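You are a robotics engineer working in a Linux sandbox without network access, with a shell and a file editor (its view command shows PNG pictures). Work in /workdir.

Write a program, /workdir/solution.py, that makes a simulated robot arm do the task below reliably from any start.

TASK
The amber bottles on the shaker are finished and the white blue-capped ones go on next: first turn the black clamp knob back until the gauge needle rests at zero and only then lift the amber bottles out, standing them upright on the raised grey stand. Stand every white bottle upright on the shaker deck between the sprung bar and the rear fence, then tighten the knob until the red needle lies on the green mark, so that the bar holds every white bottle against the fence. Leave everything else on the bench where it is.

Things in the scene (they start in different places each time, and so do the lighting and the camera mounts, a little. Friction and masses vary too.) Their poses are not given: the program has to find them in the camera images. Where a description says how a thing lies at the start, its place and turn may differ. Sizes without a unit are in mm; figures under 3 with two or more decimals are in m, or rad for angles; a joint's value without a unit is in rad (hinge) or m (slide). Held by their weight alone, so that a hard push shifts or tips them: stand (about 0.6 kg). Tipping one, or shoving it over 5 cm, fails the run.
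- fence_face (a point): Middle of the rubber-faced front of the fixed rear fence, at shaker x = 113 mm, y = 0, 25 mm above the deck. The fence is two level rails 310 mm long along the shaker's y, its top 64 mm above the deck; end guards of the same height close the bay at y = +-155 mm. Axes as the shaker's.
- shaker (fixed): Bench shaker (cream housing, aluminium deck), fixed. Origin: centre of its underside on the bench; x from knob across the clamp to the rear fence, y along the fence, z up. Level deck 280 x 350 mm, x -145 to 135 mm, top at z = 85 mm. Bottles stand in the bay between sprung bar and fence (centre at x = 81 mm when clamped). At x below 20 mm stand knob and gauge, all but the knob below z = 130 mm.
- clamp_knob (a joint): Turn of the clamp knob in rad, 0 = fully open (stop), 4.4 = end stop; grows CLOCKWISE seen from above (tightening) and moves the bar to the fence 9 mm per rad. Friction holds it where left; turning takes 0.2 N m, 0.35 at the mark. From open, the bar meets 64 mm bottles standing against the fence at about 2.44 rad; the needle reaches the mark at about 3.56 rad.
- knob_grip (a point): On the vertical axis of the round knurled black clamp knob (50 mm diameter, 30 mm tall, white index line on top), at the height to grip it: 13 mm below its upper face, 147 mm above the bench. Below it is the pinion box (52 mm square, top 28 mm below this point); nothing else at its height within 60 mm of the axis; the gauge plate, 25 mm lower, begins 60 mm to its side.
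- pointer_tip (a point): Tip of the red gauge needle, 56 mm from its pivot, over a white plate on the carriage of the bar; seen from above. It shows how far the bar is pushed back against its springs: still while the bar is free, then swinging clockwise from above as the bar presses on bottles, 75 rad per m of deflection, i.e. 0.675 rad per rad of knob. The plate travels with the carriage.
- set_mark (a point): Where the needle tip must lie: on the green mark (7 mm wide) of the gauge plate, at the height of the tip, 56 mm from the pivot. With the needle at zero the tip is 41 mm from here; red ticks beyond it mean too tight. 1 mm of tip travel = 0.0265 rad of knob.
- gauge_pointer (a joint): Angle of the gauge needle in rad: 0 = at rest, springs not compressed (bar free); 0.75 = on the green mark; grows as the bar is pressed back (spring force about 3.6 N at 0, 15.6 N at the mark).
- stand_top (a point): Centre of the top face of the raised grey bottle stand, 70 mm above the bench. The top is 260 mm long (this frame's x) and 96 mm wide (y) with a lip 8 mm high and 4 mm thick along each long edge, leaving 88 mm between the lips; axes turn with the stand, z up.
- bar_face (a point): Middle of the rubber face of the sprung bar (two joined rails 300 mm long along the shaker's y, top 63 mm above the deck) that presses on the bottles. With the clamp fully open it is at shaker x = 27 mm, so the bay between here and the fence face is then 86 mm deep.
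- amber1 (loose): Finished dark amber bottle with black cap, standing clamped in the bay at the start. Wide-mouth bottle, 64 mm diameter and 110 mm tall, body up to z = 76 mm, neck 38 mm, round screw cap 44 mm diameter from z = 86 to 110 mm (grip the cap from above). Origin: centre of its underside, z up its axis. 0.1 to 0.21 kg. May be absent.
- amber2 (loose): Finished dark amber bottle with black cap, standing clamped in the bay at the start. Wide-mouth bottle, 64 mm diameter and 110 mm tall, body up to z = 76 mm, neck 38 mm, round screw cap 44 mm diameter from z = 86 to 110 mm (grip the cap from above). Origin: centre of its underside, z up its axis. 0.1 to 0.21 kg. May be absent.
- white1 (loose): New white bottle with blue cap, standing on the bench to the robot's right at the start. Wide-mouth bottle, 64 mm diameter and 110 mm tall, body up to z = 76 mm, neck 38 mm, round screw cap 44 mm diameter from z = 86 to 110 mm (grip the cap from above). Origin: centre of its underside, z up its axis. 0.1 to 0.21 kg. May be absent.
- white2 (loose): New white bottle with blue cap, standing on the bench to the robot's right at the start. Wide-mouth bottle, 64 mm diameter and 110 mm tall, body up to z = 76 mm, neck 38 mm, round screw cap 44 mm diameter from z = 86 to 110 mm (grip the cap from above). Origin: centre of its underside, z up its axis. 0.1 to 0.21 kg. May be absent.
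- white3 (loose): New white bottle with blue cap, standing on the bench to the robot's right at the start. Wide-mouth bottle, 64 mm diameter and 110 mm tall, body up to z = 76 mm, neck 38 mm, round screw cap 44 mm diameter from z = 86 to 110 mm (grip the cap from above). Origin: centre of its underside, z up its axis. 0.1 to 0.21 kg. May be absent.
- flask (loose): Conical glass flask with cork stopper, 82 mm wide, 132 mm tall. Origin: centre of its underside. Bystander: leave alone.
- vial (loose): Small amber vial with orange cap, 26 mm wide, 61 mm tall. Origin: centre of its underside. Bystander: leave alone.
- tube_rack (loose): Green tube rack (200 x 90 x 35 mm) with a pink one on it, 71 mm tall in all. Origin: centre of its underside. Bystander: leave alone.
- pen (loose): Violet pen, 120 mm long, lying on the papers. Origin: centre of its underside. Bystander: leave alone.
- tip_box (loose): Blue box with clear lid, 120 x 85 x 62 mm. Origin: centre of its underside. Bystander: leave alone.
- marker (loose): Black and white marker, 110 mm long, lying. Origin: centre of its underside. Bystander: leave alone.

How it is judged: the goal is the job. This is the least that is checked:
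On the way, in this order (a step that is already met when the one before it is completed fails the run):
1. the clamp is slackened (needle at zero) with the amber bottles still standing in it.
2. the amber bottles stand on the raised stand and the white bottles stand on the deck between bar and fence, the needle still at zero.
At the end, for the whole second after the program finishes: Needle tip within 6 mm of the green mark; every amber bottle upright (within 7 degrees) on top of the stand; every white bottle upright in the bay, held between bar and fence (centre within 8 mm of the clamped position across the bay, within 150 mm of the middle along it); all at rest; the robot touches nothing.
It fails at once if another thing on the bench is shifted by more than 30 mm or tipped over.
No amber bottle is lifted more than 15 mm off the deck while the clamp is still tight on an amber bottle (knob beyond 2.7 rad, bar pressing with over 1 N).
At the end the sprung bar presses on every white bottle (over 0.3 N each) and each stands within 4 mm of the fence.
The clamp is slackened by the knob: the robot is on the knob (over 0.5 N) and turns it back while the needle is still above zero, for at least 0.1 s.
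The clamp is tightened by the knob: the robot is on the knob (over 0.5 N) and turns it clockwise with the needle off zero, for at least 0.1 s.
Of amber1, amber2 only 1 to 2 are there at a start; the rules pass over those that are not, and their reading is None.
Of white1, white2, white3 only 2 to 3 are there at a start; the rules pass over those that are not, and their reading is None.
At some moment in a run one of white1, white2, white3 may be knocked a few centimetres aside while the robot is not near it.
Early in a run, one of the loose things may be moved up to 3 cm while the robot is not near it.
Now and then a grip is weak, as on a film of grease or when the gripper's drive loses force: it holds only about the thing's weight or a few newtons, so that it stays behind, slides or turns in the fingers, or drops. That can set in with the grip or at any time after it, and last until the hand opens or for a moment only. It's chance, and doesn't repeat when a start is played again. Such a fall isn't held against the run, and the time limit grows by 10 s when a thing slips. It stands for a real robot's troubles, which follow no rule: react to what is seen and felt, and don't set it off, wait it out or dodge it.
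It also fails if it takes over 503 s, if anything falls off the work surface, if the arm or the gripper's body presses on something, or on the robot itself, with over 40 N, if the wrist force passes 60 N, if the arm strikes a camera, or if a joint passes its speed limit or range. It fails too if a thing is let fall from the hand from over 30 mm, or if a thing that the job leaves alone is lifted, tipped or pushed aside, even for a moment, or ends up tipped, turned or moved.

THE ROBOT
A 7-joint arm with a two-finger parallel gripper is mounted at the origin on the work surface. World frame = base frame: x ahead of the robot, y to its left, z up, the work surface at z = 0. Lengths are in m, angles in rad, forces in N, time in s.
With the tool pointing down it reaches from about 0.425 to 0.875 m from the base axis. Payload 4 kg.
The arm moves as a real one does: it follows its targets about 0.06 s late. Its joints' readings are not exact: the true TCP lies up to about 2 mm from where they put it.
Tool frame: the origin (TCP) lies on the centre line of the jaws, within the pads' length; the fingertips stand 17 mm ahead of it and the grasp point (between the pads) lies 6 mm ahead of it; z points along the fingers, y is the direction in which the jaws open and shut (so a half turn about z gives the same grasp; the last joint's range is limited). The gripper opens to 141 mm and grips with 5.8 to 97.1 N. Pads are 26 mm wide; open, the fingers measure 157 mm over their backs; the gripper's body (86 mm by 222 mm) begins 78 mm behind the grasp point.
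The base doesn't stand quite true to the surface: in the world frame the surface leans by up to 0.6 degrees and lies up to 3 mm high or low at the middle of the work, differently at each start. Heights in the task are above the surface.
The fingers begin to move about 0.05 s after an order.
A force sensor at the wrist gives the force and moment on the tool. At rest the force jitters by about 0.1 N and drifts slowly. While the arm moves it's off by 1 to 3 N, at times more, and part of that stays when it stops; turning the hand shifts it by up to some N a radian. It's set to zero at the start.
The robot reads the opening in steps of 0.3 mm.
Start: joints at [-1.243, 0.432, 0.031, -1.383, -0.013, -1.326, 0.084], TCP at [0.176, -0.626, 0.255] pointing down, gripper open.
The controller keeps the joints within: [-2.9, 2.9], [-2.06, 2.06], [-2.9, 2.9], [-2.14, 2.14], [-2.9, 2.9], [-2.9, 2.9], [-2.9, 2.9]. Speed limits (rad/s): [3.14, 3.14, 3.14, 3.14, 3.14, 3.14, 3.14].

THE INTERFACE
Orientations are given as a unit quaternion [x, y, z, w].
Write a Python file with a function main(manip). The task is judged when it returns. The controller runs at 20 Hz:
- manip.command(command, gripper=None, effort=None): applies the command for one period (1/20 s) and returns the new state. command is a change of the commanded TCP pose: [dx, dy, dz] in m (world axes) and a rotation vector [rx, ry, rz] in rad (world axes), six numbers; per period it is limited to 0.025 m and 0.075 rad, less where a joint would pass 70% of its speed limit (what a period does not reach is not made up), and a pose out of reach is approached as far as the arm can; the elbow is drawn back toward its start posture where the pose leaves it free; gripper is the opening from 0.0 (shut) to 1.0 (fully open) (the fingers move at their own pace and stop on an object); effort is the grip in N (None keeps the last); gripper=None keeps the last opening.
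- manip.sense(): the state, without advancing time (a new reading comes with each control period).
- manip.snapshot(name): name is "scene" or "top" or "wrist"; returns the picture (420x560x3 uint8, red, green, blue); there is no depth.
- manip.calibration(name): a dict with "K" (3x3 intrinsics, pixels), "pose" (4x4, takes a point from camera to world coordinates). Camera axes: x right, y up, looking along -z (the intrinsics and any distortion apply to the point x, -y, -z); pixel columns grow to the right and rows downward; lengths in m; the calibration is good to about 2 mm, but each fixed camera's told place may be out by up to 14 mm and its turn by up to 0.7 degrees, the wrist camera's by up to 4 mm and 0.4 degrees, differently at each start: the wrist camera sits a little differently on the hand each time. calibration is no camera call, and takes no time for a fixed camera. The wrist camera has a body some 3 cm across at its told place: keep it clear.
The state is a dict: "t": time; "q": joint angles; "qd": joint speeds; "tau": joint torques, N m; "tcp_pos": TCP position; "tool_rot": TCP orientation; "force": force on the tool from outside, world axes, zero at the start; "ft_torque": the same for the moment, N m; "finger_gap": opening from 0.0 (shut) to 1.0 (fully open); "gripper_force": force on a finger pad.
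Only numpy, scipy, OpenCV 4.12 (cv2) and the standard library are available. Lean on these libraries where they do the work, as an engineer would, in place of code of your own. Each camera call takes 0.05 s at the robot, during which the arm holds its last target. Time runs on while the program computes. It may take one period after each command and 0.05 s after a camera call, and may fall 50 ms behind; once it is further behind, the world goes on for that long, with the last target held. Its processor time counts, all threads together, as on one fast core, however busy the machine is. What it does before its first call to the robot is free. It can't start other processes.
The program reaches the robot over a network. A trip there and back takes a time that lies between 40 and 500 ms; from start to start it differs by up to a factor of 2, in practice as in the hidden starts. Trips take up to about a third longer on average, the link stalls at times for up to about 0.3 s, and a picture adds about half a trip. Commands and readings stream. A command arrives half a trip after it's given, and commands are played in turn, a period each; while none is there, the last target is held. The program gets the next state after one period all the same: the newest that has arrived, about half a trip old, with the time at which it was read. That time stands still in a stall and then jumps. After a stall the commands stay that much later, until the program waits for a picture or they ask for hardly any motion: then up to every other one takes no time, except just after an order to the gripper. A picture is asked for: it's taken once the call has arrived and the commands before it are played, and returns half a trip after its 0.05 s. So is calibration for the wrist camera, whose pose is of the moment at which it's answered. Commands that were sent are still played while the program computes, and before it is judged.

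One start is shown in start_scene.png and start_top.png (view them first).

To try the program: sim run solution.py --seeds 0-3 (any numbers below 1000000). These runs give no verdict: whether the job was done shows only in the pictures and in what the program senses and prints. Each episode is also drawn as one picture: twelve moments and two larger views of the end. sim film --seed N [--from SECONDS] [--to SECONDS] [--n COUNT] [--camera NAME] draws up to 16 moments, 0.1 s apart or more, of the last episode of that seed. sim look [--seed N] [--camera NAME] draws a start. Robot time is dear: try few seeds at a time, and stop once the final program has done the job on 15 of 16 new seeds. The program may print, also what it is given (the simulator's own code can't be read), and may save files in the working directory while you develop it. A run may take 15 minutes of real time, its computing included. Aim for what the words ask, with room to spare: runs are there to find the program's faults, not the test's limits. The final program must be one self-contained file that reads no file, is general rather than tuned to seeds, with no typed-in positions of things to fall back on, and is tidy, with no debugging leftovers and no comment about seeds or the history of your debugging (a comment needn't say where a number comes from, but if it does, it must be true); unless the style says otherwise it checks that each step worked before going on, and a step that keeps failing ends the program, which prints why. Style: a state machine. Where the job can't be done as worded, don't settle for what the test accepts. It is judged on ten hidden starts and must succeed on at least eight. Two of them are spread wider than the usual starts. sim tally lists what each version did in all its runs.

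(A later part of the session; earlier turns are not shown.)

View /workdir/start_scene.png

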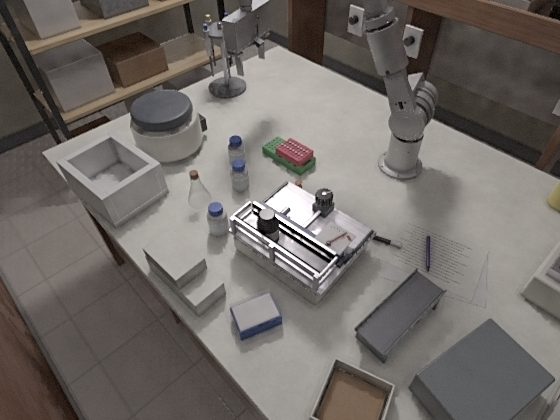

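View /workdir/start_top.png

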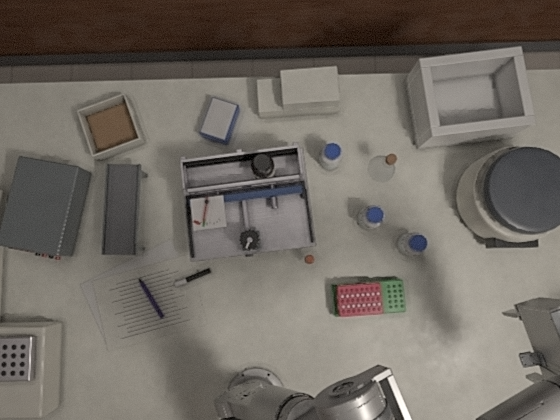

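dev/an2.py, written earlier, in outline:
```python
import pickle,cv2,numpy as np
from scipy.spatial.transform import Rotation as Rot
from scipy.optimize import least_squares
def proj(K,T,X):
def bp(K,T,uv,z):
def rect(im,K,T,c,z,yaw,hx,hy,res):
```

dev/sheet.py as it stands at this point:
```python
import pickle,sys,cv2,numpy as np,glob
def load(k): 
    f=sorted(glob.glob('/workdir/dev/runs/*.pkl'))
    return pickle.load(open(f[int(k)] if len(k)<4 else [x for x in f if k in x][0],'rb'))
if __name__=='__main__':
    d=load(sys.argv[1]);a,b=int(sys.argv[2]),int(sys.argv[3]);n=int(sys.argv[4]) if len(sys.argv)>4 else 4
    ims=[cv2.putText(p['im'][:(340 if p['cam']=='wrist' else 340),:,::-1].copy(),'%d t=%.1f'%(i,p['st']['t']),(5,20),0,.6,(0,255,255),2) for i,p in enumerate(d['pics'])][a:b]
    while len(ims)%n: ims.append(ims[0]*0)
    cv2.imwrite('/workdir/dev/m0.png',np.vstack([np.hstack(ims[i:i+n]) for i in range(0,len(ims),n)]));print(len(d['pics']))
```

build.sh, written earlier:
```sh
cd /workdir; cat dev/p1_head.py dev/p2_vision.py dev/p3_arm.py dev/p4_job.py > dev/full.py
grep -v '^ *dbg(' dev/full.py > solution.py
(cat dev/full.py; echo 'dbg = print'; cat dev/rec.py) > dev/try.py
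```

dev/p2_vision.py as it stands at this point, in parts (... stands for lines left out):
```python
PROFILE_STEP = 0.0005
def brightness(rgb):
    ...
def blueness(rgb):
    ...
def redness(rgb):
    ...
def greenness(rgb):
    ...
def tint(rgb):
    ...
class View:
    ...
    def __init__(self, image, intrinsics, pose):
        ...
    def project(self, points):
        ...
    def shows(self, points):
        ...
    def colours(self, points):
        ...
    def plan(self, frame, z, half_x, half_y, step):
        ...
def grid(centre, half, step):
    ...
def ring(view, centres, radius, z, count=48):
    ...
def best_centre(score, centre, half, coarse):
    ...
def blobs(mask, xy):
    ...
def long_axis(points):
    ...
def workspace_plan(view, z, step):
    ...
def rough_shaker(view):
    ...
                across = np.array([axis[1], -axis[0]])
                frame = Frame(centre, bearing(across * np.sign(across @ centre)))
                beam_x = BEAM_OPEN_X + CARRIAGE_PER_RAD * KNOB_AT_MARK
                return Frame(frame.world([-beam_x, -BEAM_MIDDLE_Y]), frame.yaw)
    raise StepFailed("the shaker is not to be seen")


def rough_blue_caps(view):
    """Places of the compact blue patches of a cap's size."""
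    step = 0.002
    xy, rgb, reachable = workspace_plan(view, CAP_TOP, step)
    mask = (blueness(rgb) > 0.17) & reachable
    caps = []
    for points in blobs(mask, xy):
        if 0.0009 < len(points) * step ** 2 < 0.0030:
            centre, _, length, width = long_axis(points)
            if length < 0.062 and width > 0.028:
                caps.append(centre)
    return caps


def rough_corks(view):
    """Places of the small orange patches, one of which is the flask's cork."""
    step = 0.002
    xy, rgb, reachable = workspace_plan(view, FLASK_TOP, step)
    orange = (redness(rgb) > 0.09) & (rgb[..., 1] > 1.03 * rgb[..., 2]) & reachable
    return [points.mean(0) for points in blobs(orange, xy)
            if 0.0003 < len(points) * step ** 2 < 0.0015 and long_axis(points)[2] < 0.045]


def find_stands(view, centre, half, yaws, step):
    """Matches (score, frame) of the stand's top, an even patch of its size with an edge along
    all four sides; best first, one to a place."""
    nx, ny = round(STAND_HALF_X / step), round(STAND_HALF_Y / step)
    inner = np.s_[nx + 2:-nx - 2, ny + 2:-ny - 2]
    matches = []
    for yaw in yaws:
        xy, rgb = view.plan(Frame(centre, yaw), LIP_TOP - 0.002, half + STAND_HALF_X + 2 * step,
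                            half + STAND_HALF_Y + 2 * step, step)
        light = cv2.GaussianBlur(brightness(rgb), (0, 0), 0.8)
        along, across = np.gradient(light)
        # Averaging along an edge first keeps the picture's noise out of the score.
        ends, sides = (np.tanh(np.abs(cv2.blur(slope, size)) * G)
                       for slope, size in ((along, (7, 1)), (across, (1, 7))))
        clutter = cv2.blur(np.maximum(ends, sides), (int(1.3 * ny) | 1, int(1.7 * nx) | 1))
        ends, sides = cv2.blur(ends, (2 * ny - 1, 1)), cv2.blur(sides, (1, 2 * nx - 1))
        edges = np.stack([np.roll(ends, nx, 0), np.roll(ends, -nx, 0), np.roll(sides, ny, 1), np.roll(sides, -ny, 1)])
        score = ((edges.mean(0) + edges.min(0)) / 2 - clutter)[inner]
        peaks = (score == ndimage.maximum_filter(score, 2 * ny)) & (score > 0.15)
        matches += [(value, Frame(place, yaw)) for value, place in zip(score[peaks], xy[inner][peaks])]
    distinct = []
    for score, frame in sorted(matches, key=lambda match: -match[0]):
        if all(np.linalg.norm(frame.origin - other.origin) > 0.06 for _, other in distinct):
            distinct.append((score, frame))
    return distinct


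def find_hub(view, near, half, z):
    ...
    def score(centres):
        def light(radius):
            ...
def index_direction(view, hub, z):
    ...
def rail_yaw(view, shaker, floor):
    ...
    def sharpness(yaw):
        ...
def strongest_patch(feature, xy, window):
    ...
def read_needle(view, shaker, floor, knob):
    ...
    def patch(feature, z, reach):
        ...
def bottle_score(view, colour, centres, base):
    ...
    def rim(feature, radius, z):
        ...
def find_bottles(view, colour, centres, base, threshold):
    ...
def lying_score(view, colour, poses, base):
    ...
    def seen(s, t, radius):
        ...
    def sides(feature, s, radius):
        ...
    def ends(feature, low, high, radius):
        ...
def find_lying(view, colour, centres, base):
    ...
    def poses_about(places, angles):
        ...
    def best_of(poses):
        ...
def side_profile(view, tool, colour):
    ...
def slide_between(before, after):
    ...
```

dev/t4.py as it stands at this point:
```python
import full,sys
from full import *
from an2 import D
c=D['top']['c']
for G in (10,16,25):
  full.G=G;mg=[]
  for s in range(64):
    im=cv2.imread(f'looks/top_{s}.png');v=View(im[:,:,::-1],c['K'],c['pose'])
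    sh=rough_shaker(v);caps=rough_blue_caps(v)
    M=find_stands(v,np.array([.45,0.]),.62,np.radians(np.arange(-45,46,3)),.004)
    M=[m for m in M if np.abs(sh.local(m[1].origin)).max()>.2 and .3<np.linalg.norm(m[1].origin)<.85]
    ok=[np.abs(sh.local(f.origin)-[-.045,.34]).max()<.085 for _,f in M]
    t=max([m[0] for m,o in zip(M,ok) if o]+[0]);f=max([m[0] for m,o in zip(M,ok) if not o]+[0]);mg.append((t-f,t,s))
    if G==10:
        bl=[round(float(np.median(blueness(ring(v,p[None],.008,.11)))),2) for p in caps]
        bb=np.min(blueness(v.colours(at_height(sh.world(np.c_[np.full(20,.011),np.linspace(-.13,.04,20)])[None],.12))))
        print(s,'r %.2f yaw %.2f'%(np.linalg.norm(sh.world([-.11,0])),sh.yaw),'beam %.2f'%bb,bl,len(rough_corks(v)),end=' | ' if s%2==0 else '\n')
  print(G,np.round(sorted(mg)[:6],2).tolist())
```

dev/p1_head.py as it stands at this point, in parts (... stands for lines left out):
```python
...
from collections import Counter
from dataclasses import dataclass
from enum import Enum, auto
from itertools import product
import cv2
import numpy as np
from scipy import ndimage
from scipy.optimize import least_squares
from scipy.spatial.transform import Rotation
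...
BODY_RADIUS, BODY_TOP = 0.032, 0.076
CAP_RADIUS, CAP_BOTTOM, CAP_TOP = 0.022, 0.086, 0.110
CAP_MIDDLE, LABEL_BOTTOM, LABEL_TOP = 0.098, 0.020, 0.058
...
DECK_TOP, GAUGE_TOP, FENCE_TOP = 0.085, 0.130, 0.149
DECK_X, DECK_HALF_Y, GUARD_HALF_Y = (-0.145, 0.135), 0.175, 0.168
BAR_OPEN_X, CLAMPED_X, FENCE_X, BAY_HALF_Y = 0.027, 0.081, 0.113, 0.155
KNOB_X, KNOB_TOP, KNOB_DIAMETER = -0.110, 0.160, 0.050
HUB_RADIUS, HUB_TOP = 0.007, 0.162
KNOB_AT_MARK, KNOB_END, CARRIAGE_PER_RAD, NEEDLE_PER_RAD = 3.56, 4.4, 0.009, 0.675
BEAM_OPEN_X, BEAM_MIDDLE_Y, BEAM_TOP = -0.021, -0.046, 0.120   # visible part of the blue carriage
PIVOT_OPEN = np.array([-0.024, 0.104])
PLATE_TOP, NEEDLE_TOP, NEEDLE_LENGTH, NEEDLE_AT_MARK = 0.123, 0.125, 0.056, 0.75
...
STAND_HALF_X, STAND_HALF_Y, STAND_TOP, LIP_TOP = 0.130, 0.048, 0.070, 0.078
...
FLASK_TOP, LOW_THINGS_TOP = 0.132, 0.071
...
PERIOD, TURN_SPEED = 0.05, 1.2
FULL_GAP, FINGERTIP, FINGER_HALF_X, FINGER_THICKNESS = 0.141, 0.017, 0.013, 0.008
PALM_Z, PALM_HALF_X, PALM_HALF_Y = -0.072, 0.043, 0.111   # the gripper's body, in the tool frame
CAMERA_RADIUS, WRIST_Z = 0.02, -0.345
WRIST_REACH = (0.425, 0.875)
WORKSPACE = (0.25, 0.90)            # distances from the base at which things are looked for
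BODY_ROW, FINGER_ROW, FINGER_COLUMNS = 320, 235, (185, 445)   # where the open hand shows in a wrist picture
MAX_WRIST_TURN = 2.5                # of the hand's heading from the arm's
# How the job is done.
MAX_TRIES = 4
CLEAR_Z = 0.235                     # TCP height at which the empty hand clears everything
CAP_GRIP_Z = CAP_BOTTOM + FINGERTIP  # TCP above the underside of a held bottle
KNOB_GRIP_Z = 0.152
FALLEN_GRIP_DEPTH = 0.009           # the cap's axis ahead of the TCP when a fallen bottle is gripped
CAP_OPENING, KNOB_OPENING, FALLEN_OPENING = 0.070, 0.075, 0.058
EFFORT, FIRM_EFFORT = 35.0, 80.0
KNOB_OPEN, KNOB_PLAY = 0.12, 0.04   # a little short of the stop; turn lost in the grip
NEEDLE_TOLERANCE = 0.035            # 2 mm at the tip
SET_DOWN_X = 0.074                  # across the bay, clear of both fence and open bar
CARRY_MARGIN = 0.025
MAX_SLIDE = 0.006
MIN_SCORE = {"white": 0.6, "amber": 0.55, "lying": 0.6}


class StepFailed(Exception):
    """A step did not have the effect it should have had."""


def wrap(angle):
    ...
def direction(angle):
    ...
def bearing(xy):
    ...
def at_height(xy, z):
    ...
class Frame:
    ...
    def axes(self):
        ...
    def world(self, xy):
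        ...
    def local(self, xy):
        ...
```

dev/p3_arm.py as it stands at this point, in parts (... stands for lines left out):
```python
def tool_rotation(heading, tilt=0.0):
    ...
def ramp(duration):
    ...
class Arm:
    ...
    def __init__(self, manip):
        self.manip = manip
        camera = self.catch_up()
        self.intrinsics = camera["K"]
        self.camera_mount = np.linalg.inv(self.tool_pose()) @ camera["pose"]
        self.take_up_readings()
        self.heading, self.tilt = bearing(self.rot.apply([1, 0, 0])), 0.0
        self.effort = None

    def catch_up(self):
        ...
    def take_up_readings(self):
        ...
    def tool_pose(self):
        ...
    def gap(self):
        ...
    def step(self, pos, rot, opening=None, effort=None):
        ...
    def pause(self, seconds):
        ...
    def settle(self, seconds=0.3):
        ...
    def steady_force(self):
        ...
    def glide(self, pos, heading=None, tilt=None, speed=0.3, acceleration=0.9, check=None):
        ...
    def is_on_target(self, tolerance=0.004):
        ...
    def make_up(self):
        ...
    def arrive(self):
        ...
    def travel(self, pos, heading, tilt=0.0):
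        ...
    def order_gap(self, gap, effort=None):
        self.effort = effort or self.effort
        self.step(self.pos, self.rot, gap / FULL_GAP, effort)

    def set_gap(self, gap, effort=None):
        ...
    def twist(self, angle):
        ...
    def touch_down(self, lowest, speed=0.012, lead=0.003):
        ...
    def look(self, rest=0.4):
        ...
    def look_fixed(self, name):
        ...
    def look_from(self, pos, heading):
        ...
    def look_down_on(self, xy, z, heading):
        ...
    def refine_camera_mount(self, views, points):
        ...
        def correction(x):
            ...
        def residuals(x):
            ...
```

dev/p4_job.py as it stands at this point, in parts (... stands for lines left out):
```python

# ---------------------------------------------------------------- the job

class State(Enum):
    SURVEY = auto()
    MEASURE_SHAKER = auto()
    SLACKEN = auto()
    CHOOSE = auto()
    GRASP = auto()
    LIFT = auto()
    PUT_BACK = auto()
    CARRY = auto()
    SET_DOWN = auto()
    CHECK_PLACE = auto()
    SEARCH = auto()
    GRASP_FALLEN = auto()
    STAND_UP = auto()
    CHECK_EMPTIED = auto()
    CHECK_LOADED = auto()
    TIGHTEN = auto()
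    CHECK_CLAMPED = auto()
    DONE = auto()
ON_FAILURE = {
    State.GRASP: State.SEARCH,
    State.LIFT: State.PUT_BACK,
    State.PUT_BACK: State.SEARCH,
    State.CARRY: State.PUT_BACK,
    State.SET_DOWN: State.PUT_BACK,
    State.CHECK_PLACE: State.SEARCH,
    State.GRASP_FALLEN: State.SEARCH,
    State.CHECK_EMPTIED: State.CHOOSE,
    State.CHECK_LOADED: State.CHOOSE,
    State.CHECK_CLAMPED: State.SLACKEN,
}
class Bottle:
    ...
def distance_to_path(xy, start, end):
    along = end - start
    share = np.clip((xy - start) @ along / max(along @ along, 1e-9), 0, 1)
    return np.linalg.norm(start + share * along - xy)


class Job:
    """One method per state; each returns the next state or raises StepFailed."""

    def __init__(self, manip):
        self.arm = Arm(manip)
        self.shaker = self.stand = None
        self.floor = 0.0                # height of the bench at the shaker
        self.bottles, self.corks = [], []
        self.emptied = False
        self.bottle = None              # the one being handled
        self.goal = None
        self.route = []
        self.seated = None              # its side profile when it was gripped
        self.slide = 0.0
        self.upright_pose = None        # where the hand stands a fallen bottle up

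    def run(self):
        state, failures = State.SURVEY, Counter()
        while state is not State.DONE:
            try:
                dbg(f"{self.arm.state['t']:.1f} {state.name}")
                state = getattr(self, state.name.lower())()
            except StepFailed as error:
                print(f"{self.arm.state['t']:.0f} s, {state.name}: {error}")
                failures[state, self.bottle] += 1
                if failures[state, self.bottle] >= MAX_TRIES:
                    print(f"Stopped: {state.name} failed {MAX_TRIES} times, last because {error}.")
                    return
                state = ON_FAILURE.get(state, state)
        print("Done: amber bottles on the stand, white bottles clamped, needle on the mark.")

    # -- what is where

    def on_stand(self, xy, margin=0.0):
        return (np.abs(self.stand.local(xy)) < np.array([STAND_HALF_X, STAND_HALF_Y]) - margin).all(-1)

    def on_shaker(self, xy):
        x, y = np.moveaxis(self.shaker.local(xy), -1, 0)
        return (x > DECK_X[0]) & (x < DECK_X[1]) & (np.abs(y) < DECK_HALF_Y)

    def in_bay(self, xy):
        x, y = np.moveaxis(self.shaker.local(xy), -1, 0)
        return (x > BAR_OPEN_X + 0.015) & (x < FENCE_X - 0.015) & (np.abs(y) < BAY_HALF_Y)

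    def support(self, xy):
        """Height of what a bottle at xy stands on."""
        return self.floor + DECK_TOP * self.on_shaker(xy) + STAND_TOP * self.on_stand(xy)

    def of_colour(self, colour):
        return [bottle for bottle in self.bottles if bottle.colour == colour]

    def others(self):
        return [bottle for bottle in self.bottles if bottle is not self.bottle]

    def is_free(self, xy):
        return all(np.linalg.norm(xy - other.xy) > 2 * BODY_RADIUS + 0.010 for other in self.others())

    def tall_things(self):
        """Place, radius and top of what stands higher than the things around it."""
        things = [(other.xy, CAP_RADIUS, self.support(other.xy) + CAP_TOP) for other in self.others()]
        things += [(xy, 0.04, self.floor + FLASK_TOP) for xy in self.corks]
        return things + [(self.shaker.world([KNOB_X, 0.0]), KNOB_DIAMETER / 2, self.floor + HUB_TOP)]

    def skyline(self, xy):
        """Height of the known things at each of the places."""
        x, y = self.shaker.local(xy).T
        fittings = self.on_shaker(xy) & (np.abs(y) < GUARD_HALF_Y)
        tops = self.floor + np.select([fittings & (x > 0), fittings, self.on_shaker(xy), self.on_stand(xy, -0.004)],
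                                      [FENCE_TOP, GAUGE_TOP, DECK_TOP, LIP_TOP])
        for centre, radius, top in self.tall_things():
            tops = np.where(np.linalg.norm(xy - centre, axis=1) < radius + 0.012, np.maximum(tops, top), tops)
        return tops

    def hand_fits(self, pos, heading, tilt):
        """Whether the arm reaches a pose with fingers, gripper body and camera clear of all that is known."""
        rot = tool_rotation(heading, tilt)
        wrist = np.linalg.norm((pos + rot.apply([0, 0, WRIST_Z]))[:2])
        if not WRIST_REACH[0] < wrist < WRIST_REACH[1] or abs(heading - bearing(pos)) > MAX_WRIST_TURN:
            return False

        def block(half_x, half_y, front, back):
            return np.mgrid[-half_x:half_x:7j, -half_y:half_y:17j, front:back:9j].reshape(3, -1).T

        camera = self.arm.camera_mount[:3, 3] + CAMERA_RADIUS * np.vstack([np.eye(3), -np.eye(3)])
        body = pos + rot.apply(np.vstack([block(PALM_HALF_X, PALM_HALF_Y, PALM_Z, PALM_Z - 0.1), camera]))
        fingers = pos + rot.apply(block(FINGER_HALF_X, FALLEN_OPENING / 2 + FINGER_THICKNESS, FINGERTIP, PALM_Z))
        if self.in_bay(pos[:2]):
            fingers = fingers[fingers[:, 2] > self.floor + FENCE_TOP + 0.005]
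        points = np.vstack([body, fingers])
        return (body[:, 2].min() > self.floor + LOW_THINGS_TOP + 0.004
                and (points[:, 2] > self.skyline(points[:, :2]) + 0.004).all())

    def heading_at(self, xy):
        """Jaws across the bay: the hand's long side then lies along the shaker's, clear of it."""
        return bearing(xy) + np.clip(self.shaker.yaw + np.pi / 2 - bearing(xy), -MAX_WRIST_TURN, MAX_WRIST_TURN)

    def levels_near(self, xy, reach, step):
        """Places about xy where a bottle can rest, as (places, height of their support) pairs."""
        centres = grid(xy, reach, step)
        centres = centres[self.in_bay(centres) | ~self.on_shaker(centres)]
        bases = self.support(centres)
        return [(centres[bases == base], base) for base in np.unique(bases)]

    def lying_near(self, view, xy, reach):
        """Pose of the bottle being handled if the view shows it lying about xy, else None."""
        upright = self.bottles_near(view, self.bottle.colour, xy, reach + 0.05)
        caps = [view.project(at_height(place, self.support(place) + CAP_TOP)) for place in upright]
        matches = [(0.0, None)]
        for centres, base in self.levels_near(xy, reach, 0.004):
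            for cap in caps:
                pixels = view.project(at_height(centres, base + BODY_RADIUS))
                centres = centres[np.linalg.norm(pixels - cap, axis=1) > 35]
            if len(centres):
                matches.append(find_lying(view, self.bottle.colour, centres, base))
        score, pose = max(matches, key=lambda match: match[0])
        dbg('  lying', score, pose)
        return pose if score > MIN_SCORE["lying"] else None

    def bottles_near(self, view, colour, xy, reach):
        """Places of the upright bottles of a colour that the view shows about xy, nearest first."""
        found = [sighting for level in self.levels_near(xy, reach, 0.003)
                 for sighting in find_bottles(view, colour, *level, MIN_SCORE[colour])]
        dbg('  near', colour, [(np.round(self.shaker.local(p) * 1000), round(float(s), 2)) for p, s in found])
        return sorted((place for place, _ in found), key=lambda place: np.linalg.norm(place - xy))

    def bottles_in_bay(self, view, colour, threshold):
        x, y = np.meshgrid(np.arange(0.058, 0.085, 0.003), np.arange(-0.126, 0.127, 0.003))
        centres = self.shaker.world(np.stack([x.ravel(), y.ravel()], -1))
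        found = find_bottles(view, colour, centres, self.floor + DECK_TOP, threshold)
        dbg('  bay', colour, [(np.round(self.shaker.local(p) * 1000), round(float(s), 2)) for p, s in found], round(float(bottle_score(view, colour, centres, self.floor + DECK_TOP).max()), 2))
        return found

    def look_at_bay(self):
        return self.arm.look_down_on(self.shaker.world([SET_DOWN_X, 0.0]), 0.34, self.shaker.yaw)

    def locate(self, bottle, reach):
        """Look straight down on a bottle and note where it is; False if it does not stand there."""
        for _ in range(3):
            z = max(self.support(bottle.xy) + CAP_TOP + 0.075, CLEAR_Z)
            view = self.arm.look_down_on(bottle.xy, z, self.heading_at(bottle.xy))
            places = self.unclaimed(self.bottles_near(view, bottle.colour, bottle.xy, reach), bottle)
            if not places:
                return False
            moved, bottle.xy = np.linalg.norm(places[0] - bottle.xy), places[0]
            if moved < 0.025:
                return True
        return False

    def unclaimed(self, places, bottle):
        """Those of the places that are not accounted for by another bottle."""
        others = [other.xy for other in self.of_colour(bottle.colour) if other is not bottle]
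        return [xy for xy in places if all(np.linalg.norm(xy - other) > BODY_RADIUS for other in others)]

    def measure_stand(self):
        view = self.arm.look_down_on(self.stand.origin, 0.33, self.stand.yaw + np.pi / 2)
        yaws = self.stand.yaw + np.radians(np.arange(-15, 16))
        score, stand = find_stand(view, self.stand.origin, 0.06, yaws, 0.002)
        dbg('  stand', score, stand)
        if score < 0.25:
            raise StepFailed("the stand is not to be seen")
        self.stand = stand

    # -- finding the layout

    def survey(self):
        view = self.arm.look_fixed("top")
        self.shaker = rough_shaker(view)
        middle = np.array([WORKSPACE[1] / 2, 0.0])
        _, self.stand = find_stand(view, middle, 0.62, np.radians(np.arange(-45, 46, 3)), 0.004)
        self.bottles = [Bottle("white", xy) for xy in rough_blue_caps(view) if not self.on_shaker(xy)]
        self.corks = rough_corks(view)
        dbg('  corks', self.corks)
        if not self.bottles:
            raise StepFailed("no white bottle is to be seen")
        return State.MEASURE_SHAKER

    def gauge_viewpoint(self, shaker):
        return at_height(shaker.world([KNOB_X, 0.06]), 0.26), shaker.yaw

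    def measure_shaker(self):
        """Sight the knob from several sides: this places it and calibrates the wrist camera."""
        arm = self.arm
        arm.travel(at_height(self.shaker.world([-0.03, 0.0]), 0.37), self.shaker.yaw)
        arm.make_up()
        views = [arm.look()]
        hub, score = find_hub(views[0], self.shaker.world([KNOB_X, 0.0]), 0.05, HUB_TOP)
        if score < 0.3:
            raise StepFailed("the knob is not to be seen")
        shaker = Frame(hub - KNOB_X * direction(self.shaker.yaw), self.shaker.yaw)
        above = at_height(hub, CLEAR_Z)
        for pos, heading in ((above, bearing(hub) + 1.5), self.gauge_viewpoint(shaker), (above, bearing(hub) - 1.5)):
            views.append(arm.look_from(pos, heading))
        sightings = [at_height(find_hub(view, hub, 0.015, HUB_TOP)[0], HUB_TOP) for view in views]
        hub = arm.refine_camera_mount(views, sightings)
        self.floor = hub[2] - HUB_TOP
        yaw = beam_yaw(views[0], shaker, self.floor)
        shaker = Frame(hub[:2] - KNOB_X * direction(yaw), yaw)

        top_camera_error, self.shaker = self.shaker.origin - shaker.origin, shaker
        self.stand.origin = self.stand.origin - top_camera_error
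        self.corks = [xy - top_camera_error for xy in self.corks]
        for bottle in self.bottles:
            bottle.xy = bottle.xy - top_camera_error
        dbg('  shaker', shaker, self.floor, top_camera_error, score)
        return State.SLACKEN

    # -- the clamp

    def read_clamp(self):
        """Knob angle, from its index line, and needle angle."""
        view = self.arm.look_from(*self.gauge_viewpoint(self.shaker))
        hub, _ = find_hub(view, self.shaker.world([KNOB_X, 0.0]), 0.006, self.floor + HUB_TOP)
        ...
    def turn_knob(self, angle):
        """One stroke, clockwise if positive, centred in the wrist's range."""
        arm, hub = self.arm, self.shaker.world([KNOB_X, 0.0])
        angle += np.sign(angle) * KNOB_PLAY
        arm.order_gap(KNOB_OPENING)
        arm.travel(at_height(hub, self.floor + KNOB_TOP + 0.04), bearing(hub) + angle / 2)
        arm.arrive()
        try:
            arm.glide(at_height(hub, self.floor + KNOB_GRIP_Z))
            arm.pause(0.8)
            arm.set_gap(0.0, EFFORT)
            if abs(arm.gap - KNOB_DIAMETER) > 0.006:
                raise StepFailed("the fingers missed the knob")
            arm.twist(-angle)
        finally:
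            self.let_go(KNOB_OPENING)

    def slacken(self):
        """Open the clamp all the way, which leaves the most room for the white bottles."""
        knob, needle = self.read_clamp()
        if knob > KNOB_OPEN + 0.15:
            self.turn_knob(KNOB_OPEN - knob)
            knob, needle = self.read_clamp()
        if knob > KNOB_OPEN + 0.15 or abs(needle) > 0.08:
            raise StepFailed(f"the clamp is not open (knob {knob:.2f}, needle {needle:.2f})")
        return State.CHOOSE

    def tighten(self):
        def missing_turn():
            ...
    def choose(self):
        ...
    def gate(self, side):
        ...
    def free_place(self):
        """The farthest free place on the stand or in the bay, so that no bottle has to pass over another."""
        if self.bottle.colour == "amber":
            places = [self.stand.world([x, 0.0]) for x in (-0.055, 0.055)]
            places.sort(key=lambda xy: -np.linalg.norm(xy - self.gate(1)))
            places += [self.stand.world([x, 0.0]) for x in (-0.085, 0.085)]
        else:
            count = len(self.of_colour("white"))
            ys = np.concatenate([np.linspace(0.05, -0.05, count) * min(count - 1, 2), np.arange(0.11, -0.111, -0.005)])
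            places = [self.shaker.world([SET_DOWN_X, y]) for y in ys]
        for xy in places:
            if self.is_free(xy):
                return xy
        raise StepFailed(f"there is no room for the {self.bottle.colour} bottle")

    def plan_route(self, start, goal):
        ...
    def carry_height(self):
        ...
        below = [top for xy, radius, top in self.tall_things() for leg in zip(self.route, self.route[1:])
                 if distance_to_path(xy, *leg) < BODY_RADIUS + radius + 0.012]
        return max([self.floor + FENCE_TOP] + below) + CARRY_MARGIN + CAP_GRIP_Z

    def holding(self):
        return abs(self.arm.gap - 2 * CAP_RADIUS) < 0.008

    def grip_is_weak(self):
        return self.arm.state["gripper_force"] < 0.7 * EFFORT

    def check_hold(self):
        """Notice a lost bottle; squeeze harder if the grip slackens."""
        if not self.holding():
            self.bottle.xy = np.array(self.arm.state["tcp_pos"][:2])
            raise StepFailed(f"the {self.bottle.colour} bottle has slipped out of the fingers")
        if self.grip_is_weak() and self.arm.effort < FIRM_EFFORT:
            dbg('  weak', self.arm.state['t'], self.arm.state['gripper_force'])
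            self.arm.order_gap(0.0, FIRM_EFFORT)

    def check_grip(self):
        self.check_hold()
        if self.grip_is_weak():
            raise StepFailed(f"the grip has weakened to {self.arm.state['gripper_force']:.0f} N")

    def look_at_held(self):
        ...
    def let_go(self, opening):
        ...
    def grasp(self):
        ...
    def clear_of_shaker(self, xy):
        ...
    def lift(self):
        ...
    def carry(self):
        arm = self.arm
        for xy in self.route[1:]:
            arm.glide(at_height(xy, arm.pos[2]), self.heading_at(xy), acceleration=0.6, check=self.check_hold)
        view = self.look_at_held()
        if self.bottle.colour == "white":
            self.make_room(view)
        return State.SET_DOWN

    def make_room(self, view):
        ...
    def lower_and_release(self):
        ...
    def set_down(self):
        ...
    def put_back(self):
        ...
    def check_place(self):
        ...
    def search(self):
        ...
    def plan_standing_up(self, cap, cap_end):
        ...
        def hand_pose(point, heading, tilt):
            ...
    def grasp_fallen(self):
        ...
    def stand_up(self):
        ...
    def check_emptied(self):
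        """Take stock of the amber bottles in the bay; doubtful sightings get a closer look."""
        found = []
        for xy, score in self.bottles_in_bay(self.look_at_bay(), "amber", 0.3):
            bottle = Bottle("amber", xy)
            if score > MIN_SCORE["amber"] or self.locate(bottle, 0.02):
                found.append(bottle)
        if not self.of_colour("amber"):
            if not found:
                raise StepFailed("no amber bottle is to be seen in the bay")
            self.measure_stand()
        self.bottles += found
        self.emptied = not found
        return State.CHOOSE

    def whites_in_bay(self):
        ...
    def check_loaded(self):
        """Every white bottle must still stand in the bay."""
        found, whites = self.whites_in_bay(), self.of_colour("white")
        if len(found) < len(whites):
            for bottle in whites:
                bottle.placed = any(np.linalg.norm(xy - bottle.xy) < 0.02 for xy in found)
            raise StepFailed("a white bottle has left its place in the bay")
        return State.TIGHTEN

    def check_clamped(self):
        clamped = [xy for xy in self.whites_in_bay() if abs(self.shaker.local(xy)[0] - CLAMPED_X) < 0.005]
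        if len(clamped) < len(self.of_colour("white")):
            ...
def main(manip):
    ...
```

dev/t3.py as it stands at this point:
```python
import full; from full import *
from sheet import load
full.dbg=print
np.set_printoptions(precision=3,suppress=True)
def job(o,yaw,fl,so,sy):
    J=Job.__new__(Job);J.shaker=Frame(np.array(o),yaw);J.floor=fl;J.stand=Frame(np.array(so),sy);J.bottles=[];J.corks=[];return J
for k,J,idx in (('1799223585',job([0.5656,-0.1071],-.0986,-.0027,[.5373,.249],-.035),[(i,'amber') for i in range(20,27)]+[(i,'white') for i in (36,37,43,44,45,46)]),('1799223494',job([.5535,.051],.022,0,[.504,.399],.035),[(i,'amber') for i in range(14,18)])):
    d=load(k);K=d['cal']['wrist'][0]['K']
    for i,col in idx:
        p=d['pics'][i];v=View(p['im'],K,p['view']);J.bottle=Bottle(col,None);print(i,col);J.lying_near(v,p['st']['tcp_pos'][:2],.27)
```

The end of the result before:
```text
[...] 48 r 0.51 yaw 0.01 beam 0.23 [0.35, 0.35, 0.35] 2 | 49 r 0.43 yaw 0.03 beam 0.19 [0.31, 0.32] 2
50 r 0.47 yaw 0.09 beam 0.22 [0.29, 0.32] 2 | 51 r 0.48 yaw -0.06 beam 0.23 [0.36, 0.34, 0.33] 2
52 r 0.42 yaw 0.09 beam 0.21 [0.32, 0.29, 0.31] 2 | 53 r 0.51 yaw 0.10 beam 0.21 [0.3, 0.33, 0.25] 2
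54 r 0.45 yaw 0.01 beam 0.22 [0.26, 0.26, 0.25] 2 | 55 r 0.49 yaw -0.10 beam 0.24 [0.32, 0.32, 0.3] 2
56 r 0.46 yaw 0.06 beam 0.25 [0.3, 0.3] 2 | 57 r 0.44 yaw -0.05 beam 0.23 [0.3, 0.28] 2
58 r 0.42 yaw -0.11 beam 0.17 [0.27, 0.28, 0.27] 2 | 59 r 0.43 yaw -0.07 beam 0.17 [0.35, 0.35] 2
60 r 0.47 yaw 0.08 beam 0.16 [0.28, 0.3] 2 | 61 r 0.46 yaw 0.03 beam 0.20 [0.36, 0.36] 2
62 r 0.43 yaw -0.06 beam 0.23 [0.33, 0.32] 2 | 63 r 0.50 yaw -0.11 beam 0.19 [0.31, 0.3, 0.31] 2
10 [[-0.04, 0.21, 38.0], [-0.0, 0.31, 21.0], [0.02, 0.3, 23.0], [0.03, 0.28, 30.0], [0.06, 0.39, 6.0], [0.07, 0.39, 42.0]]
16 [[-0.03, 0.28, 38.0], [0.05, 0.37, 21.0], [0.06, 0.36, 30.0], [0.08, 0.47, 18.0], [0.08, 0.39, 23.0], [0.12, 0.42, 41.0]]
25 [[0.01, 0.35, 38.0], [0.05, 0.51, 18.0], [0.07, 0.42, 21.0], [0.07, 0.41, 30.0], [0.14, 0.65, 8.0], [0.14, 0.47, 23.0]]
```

```bash
cd /workdir; python3 - <<'E'
def rep(s,a,b):
    assert s.count(a)==1,(s.count(a),a); return s.replace(a,b)
v=open('dev/p2_vision.py').read()
v=rep(v,"        ends, sides = cv2.blur(ends, (2 * ny - 1, 1)), cv2.blur(sides, (1, 2 * nx - 1))\n","        ends, sides = cv2.blur(ends, (2 * ny - 1, 1)), cv2.blur(sides, (1, 2 * nx - 1))\n        ends, sides = (ends + cv2.dilate(ends, np.ones((W, 1)))) / 2, (sides + cv2.dilate(sides, np.ones((1, W)))) / 2\n")
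v=rep(v,"- clutter)[inner]","- C * clutter)[inner]")
open('dev/p2_vision.py','w').write(v)
E
sh dev/build.sh; cd dev; cat > t5.py <<'E'
import full,sys
from full import *
from an2 import D
c=D['top']['c']
full.G,full.W,full.C,st=float(sys.argv[1]),int(sys.argv[2]),float(sys.argv[3]),float(sys.argv[4]);mg=[]
for s in range(64):
    im=cv2.imread(f'looks/top_{s}.png');v=View(im[:,:,::-1],c['K'],c['pose'])
    sh=rough_shaker(v)
    M=find_stands(v,np.array([.45,0.]),.62,np.radians(np.arange(-45,46,3)),st)
    M=[m for m in M if np.abs(sh.local(m[1].origin)).max()>.2 and .3<np.linalg.norm(m[1].origin)<.85]
    ok=[np.abs(sh.local(f.origin)-[-.045,.34]).max()<.085 for _,f in M]
    t=max([m[0] for m,o in zip(M,ok) if o]+[0]);f=max([m[0] for m,o in zip(M,ok) if not o]+[0]);mg.append((t-f,t,s))
print(sys.argv[1:],np.round(sorted(mg)[:6],2).tolist())
E
export OMP_NUM_THREADS=1; for a in "25 3 1 .004" "25 5 1 .004" "25 3 1.5 .004" "40 3 1 .003" "25 1 1 .003" "40 5 1.5 .003" "20 5 2 .004" "40 3 1 .004"; do echo $a; done | xargs -P4 -L1 python3 t5.py
python3 - <<'E'
import cv2,numpy as np
cv2.imwrite('m0.png',np.hstack([cv2.resize(cv2.imread(f'looks/top_{s}.png')[70:330,230:500],None,fx=2.5,fy=2.5,interpolation=cv2.INTER_CUBIC) for s in (39,41,45)]))
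E
```

View /workdir/dev/m0.png

```text
['25', '3', '1.5', '.004'] [[0.04, 0.32, 38.0], [0.08, 0.36, 30.0], [0.09, 0.47, 18.0], [0.11, 0.39, 21.0], [0.16, 0.43, 23.0], [0.2, 0.62, 8.0]]
['25', '5', '1', '.004'] [[0.07, 0.55, 18.0], [0.08, 0.46, 21.0], [0.08, 0.44, 38.0], [0.14, 0.51, 30.0], [0.17, 0.52, 23.0], [0.17, 0.64, 14.0]]
['25', '3', '1', '.004'] [[0.03, 0.4, 38.0], [0.07, 0.44, 30.0], [0.07, 0.55, 18.0], [0.08, 0.45, 21.0], [0.16, 0.49, 23.0], [0.17, 0.64, 14.0]]
['40', '3', '1', '.003'] [[0.05, 0.52, 18.0], [0.12, 0.46, 30.0], [0.16, 0.54, 23.0], [0.16, 0.52, 21.0], [0.17, 0.52, 38.0], [0.22, 0.71, 8.0]]
['20', '5', '2', '.004'] [[0.03, 0.29, 38.0], [0.08, 0.33, 21.0], [0.12, 0.41, 18.0], [0.12, 0.38, 23.0], [0.13, 0.38, 30.0], [0.17, 0.47, 22.0]]
['40', '5', '1.5', '.003'] [[0.07, 0.43, 18.0], [0.12, 0.43, 21.0], [0.15, 0.39, 30.0], [0.15, 0.42, 38.0], [0.19, 0.47, 32.0], [0.21, 0.58, 8.0]]
['25', '1', '1', '.003'] [[0.09, 0.52, 18.0], [0.1, 0.41, 38.0], [0.11, 0.43, 30.0], [0.12, 0.47, 21.0], [0.13, 0.49, 23.0], [0.16, 0.55, 34.0]]
['40', '3', '1', '.004'] [[0.07, 0.44, 38.0], [0.07, 0.46, 30.0], [0.08, 0.56, 18.0], [0.11, 0.47, 21.0], [0.16, 0.65, 14.0], [0.17, 0.53, 23.0]]
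```

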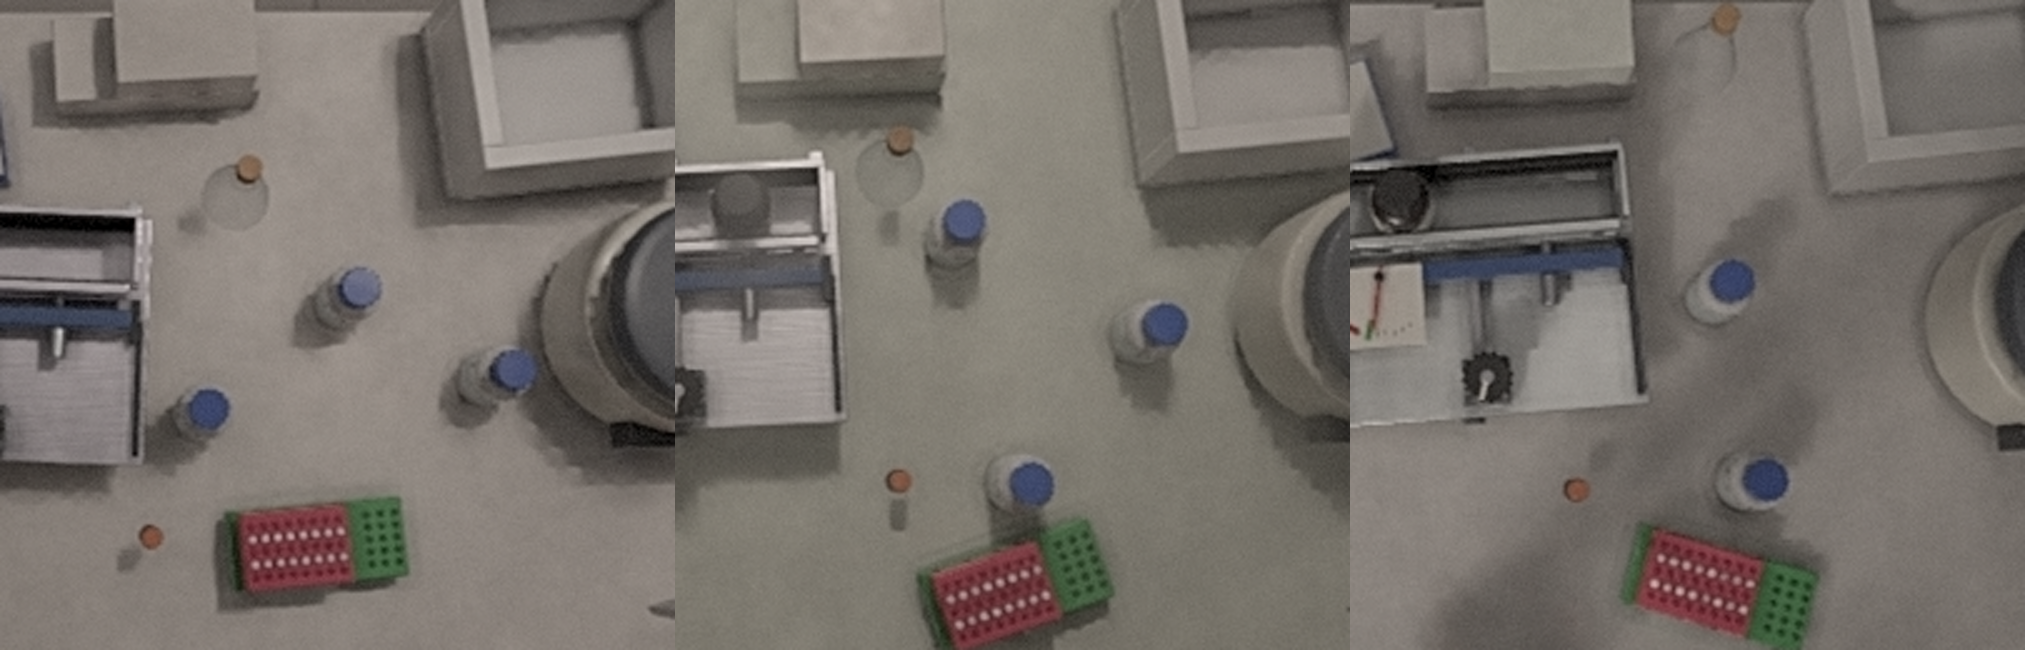

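```bash
cd /workdir; python3 - <<'E'
def rep(s,a,b):
    assert s.count(a)==1,(s.count(a),a); return s.replace(a,b)
v=open('dev/p2_vision.py').read()
v=rep(v,"        ends, sides = (ends + cv2.dilate(ends, np.ones((W, 1)))) / 2, (sides + cv2.dilate(sides, np.ones((1, W)))) / 2\n","")
v=rep(v,"- C * clutter)[inner]","- clutter)[inner]")
v=rep(v,"size)) * G)","size)) * 30)")
i0=v.index("def rough_blue_caps(");i1=v.index("def rough_corks(")
v=v[:i0]+'''def rough_blue_caps(view):
    """Places of the compact blue patches of a cap's size; glare can make one much paler than the rest."""
    step = 0.002
    xy, rgb, reachable = workspace_plan(view, CAP_TOP, step)
    caps = []
    for threshold in (0.18, 0.13, 0.09):
        for points in blobs((blueness(rgb) > threshold) & reachable, xy):
            if 0.0010 < len(points) * step ** 2 < 0.0030:
                centre, _, length, width = long_axis(points)
                if length < 0.058 and width > 0.030 and all(np.linalg.norm(centre - cap) > 0.03 for cap in caps):
                    caps.append(centre)
    return caps


'''+v[i1:]
open('dev/p2_vision.py','w').write(v)

h=open('dev/p1_head.py').read()
h=rep(h,'KNOB_OPEN, KNOB_PLAY = 0.12, 0.04   # a little short of the stop; turn lost in the grip\n','KNOB_OPEN = 0.14                    # a little short of the stop\nKNOB_PLAY, KNOB_CREEP = 0.02, 0.015  # turn lost in the grip: fixed, and as a share\n')
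h=rep(h,'"lying": 0.6}','"lying": 0.6, "stand": 0.55}')
h=rep(h,"EFFORT, FIRM_EFFORT = 35.0, 80.0","EFFORT, FALLEN_EFFORT = 35.0, 80.0")
open('dev/p1_head.py','w').write(h)

a=open('dev/p3_arm.py').read()
a=rep(a,"        self.effort = None\n","");a=rep(a,"        self.effort = effort or self.effort\n","")
open('dev/p3_arm.py','w').write(a)

j=open('dev/p4_job.py').read()
j=rep(j,'''        if self.grip_is_weak() and self.arm.effort < FIRM_EFFORT:
            dbg('  weak', self.arm.state['t'], self.arm.state['gripper_force'])
            self.arm.order_gap(0.0, FIRM_EFFORT)
''','')
j=rep(j,'''    def grip_is_weak(self):
        return self.arm.state["gripper_force"] < 0.7 * EFFORT

''','')
j=rep(j,'''        """Notice a lost bottle; squeeze harder if the grip slackens."""\n''','')
j=rep(j,'''        if self.grip_is_weak():
            raise StepFailed(f"the grip has weakened to {self.arm.state['gripper_force']:.0f} N")
''','''        force = self.arm.state["gripper_force"]
        if force < 0.7 * EFFORT:
            raise StepFailed(f"the grip has weakened to {force:.0f} N")
''')
j=j.replace("FIRM_EFFORT","FALLEN_EFFORT")
j=rep(j,"        angle += np.sign(angle) * KNOB_PLAY\n","        angle += np.sign(angle) * KNOB_PLAY + angle * KNOB_CREEP\n")
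j=rep(j,"    SLACKEN = auto()\n","    MEASURE_STAND = auto()\n    SLACKEN = auto()\n")
j=rep(j,"        self.bottles, self.corks = [], []\n","        self.top_offset = np.zeros(2)   # corrects places seen by the top camera\n        self.stand_guesses, self.corks, self.bottles = [], [], []\n")
i0=j.index("    def measure_stand(self):");i1=j.index("    def gauge_viewpoint(")
j=j[:i0]+'''    def whites_on_bench(self, top_view):
        caps = [xy + self.top_offset for xy in rough_blue_caps(top_view)]
        return [Bottle("white", xy) for xy in caps if not self.on_shaker(xy)]

    # -- finding the layout

    def survey(self):
        view = self.arm.look_fixed("top")
        self.shaker = rough_shaker(view)
        middle = np.array([WORKSPACE[1] / 2, 0.0])
        stands = find_stands(view, middle, 0.62, np.radians(np.arange(-45, 46, 3)), 0.003)
        self.stand_guesses = [frame for _, frame in stands if not self.on_shaker(frame.origin)
                              and WRIST_REACH[0] < np.linalg.norm(frame.origin) < WRIST_REACH[1]][:3]
        self.corks = rough_corks(view)
        self.bottles = self.whites_on_bench(view)
        dbg('  stands', [(round(float(s), 2), np.round(f.origin, 2)) for s, f in stands[:3]], 'whites', len(self.bottles))
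        if not self.stand_guesses or not self.bottles:
            raise StepFailed("the stand or the white bottles are not to be seen")
        return State.MEASURE_SHAKER

'''+j[i1:]
j=rep(j,"        yaw = beam_yaw(views[0], shaker, self.floor)\n","        yaw = rail_yaw(views[0], shaker, self.floor)\n")
i0=j.index("        top_camera_error, self.shaker =");i1=j.index("    # -- the clamp")
j=j[:i0]+'''        self.top_offset, self.shaker = shaker.origin - self.shaker.origin, shaker
        self.corks = [xy + self.top_offset for xy in self.corks]
        for bottle in self.bottles:
            bottle.xy = bottle.xy + self.top_offset
        dbg('  shaker', shaker, self.floor, self.top_offset, score)
        return State.SLACKEN

    def measure_stand(self):
        for guess in self.stand_guesses:
            xy = guess.origin + self.top_offset
            view = self.arm.look_down_on(xy, 0.33, min(guess.yaw + np.pi / 2, bearing(xy) + MAX_WRIST_TURN))
            matches = find_stands(view, xy, 0.06, guess.yaw + np.radians(np.arange(-15, 16)), 0.002)
            dbg('  stand', matches[:1])
            if matches and matches[0][0] > MIN_SCORE["stand"]:
                self.stand = matches[0][1]
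                return State.CHECK_EMPTIED
        raise StepFailed("the stand is not to be seen")

'''+j[i1:]
j=rep(j,'''needle {needle:.2f})")
        return State.CHOOSE
''','''needle {needle:.2f})")
        return State.MEASURE_STAND if self.stand is None else State.CHECK_LOADED
''')
j=rep(j,'''        if not self.of_colour("amber"):
            if not found:
                raise StepFailed("no amber bottle is to be seen in the bay")
            self.measure_stand()
''','''        if not found and not self.of_colour("amber"):
            raise StepFailed("no amber bottle is to be seen in the bay")
''')
j=rep(j,'''            count = len(self.of_colour("white"))
            ys = np.concatenate([np.linspace(0.05, -0.05, count) * min(count - 1, 2), np.arange(0.11, -0.111, -0.005)])
''','''            ys = [*np.linspace(0.1, -0.1, len(self.of_colour("white"))), *np.linspace(0.11, -0.11, 45)]
''')
j=rep(j,'''        view = self.look_at_held()
        if self.bottle.colour == "white":
            self.make_room(view)
''','''        view = self.look_at_held()
        if not arm.is_on_target():
            arm.make_up()
        if self.bottle.colour == "white":
            self.make_room(view)
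''')
j=rep(j,'''        """Every white bottle must still stand in the bay."""''','''        """Every white bottle must still stand in the bay, and none be left on the bench."""''')
j=rep(j,'''            raise StepFailed("a white bottle has left its place in the bay")
''','''            raise StepFailed("a white bottle has left its place in the bay")
        for bottle in self.whites_on_bench(self.arm.look_fixed("top")):
            if self.locate(bottle, 0.045):
                self.bottles.append(bottle)
                raise StepFailed("a white bottle is still on the bench")
''')
open('dev/p4_job.py','w').write(j)
E
sh dev/build.sh; cd dev; cat > t6.py <<'E'
import full; from full import *
from sheet import load
from an2 import D
import glob
c=D['top']['c']
print([len(rough_blue_caps(View(cv2.imread(f'looks/top_{s}.png')[:,:,::-1],c['K'],c['pose']))) for s in range(64)])
R={'1799222855':([0.5941,-0.00886],-0.0503,-.0046),'1799222801':([0.5935,0.0581],0.00965,-.0024),'1799222818':([0.5471,0.0643],-0.05284,.0027),'1799224154':([0.5679,0.0272],-0.0323,.0049),'1799224052':([0.5656,-0.1071],-0.0987,-.0027),'1799223494':([.5535,.051],.02234,-.0005)}
for k,(o,y,fl) in R.items():
    d=load(k);K=d['cal']['wrist'][0]['K'];sh=Frame(np.array(o),y);W=[p for p in d['pics'] if p['cam']=='wrist'];M=W[-1]['mount']
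    V=[View(p['im'],K,p['view']@np.linalg.inv(p['mount'])@M) for p in W]
    print(k,'yaw diff deg',[round(np.degrees(rail_yaw(V[0],Frame(sh.origin,y+e),fl)-y),2) for e in (0,.06,-.1)],[round(np.degrees(rail_yaw(v,sh,fl)-y),2) for v,p in zip(V,W) if abs(p['st']['tcp_pos'][2]-.34)<.003])
    full.dbg=lambda *a:print('    ',np.round(a[1:],2),end='')
    for v,p in zip(V,W):
        if abs(p['st']['tcp_pos'][2]-.26)<.003 and np.linalg.norm(sh.local(p['st']['tcp_pos'][:2])-[-.11,.06])<.01:
            hub,_=find_hub(v,sh.world([KNOB_X,0]),.006,fl+HUB_TOP);l,_=index_direction(v,hub,fl+KNOB_TOP);kn=wrap(y-l-2.2)+2.2
            print(' knob %.3f needle %.3f'%(kn,read_needle(v,sh,fl,kn)))
    out=[]
    for v,p in zip(V,W):
        if p['st']['tcp_pos'][2]>.3:
            m=find_stands(v,v.pose[:2,3],.06,np.radians(np.arange(-15,30,1)),.002);out.append((round(p['st']['tcp_pos'][2],2).item(),round(float(m[0][0]),2) if m else 0))
            if m and abs(p['st']['tcp_pos'][2]-.33)<.003: print('  ',m[0])
    print('  ',[o for o in out if o[1]])
E
python3 t6.py
```

```text
[3, 2, 3, 3, 3, 3, 2, 2, 3, 2, 3, 2, 3, 3, 3, 2, 2, 3, 3, 3, 2, 3, 2, 2, 2, 3, 3, 2, 2, 3, 2, 2, 3, 2, 2, 3, 3, 2, 2, 3, 3, 3, 3, 3, 3, 2, 3, 2, 3, 2, 2, 3, 3, 3, 3, 3, 2, 2, 3, 2, 2, 2, 2, 3]
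1799222855 yaw diff deg [np.float64(-0.3), np.float64(-0.21), np.float64(-0.19)] [np.float64(-0.31), np.float64(-0.39), np.float64(-0.26), np.float64(-0.28)]
     [  0.     0.41 926.  ]     [ -0.01   0.28 298.  ] knob 3.580 needle 0.771
     [  0.     0.41 923.  ]     [ -0.01   0.29 298.  ] knob 3.580 needle 0.770
     [  0.     0.41 930.  ]     [ -0.01   0.3  616.  ] knob 0.159 needle -0.032
     [  0.01   0.41 927.  ]     [ -0.01   0.31 616.  ] knob 0.159 needle -0.031
     [  0.01   0.42 929.  ]     [ -0.01   0.29 289.  ] knob 3.510 needle 0.731
   (np.float32(0.87371653), Frame(origin=array([0.51, 0.33]), yaw=np.float64(-0.05235987755982989)))
   [(0.33, 0.87)]
1799222801 yaw diff deg [np.float64(-0.19), np.float64(-0.21), np.float64(-0.19)] [np.float64(-0.15), np.float64(-0.22), np.float64(-0.15), np.float64(-0.22)]
     [ -0.     0.45 903.  ]     [ -0.     0.36 262.  ] knob 3.535 needle 0.737
     [ -0.     0.44 924.  ]     [  0.     0.34 276.  ] knob 3.535 needle 0.736
     [ -0.     0.47 867.  ]     [  0.     0.38 562.  ] knob 0.149 needle -0.029
     [ -0.     0.47 861.  ]     [  0.     0.38 574.  ] knob 0.132 needle -0.023
     [  0.     0.44 920.  ]     [  0.     0.35 278.  ] knob 3.553 needle 0.743
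   (np.float32(0.8371711), Frame(origin=array([0.56, 0.4 ]), yaw=np.float64(0.0)))
   [(0.33, 0.84)]
1799222818 yaw diff deg [np.float64(0.0), np.float64(0.01), np.float64(-0.0)] [np.float64(-0.08), np.float64(0.04), np.float64(0.0), np.float64(-0.11)]
     [  0.01   0.48 789.  ]     [ -0.01   0.36 285.  ] knob 3.543 needle 0.755
     [  0.01   0.48 793.  ]     [ -0.01   0.36 282.  ] knob 3.543 needle 0.755
     [  0.01   0.47 797.  ]     [ -0.01   0.39 583.  ] knob 0.157 needle -0.016
     [  0.01   0.47 799.  ]     [ -0.01   0.42 570.  ] knob 0.157 needle -0.014
     [  0.01   0.48 791.  ]     [ -0.01   0.37 280.  ] knob 3.508 needle 0.732
   (np.float32(0.7923175), Frame(origin=array([0.5 , 0.39]), yaw=np.float64(0.13962634015954636)))
   [(0.33, 0.79)]
1799224154 yaw diff deg [np.float64(-0.04), np.float64(-0.02), np.float64(0.03)] [np.float64(-0.08), np.float64(-0.04), np.float64(0.04), np.float64(-0.08)]
     [  0.     0.48 920.  ]     [ -0.     0.35 289.  ] knob 3.511 needle 0.737
     [  0.     0.48 928.  ]     [ -0.     0.36 284.  ] knob 3.546 needle 0.737
     [  0.     0.47 906.  ]     [ -0.     0.34 613.  ] knob 0.125 needle -0.004
     [  0.     0.47 915.  ]     [ -0.     0.35 613.  ] knob 0.160 needle 0.005
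     [  0.     0.48 926.  ]     [ -0.     0.35 295.  ] knob 3.493 needle 0.725
   (np.float32(0.87955403), Frame(origin=array([0.49, 0.38]), yaw=np.float64(0.19198621771937624)))
   [(0.33, 0.88), (0.42, 0.28), (0.42, 0.21)]
1799224052 yaw diff deg [np.float64(0.08), np.float64(0.09), np.float64(-0.04)] [np.float64(-0.15), np.float64(0.0), np.float64(-0.15)]
     [  0.     0.43 921.  ]     [ -0.     0.35 484.  ] knob 3.409 needle 0.647
     [  0.     0.43 908.  ]     [ -0.     0.36 483.  ] knob 3.409 needle 0.647
     [  0.     0.46 881.  ]     [ -0.     0.35 583.  ] knob 0.146 needle -0.013
   (np.float32(0.8889098), Frame(origin=array([0.54, 0.25]), yaw=np.float64(-0.03490658503988659)))
   [(0.33, 0.89), (0.42, 0.15), (0.42, 0.38), (0.42, 0.49), (0.42, 0.46), (0.42, 0.47), (0.42, 0.47)]
1799223494 yaw diff deg [np.float64(0.0), np.float64(-0.02), np.float64(-0.04)] [np.float64(0.08)]
     [ -0.01   0.44 943.  ]     [  0.01   0.35 269.  ] knob 3.548 needle 0.732
     [ -0.01   0.44 941.  ]     [  0.01   0.36 266.  ] knob 3.548 needle 0.732
     [ -0.01   0.45 803.  ]     [  0.01   0.37 573.  ] knob 0.162 needle -0.004
   (np.float32(0.68683076), Frame(origin=array([0.5, 0.4]), yaw=np.float64(0.03490658503988659)))
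   [(0.33, 0.69), (0.42, 0.24), (0.42, 0.21), (0.42, 0.73), (0.42, 0.72)]
```

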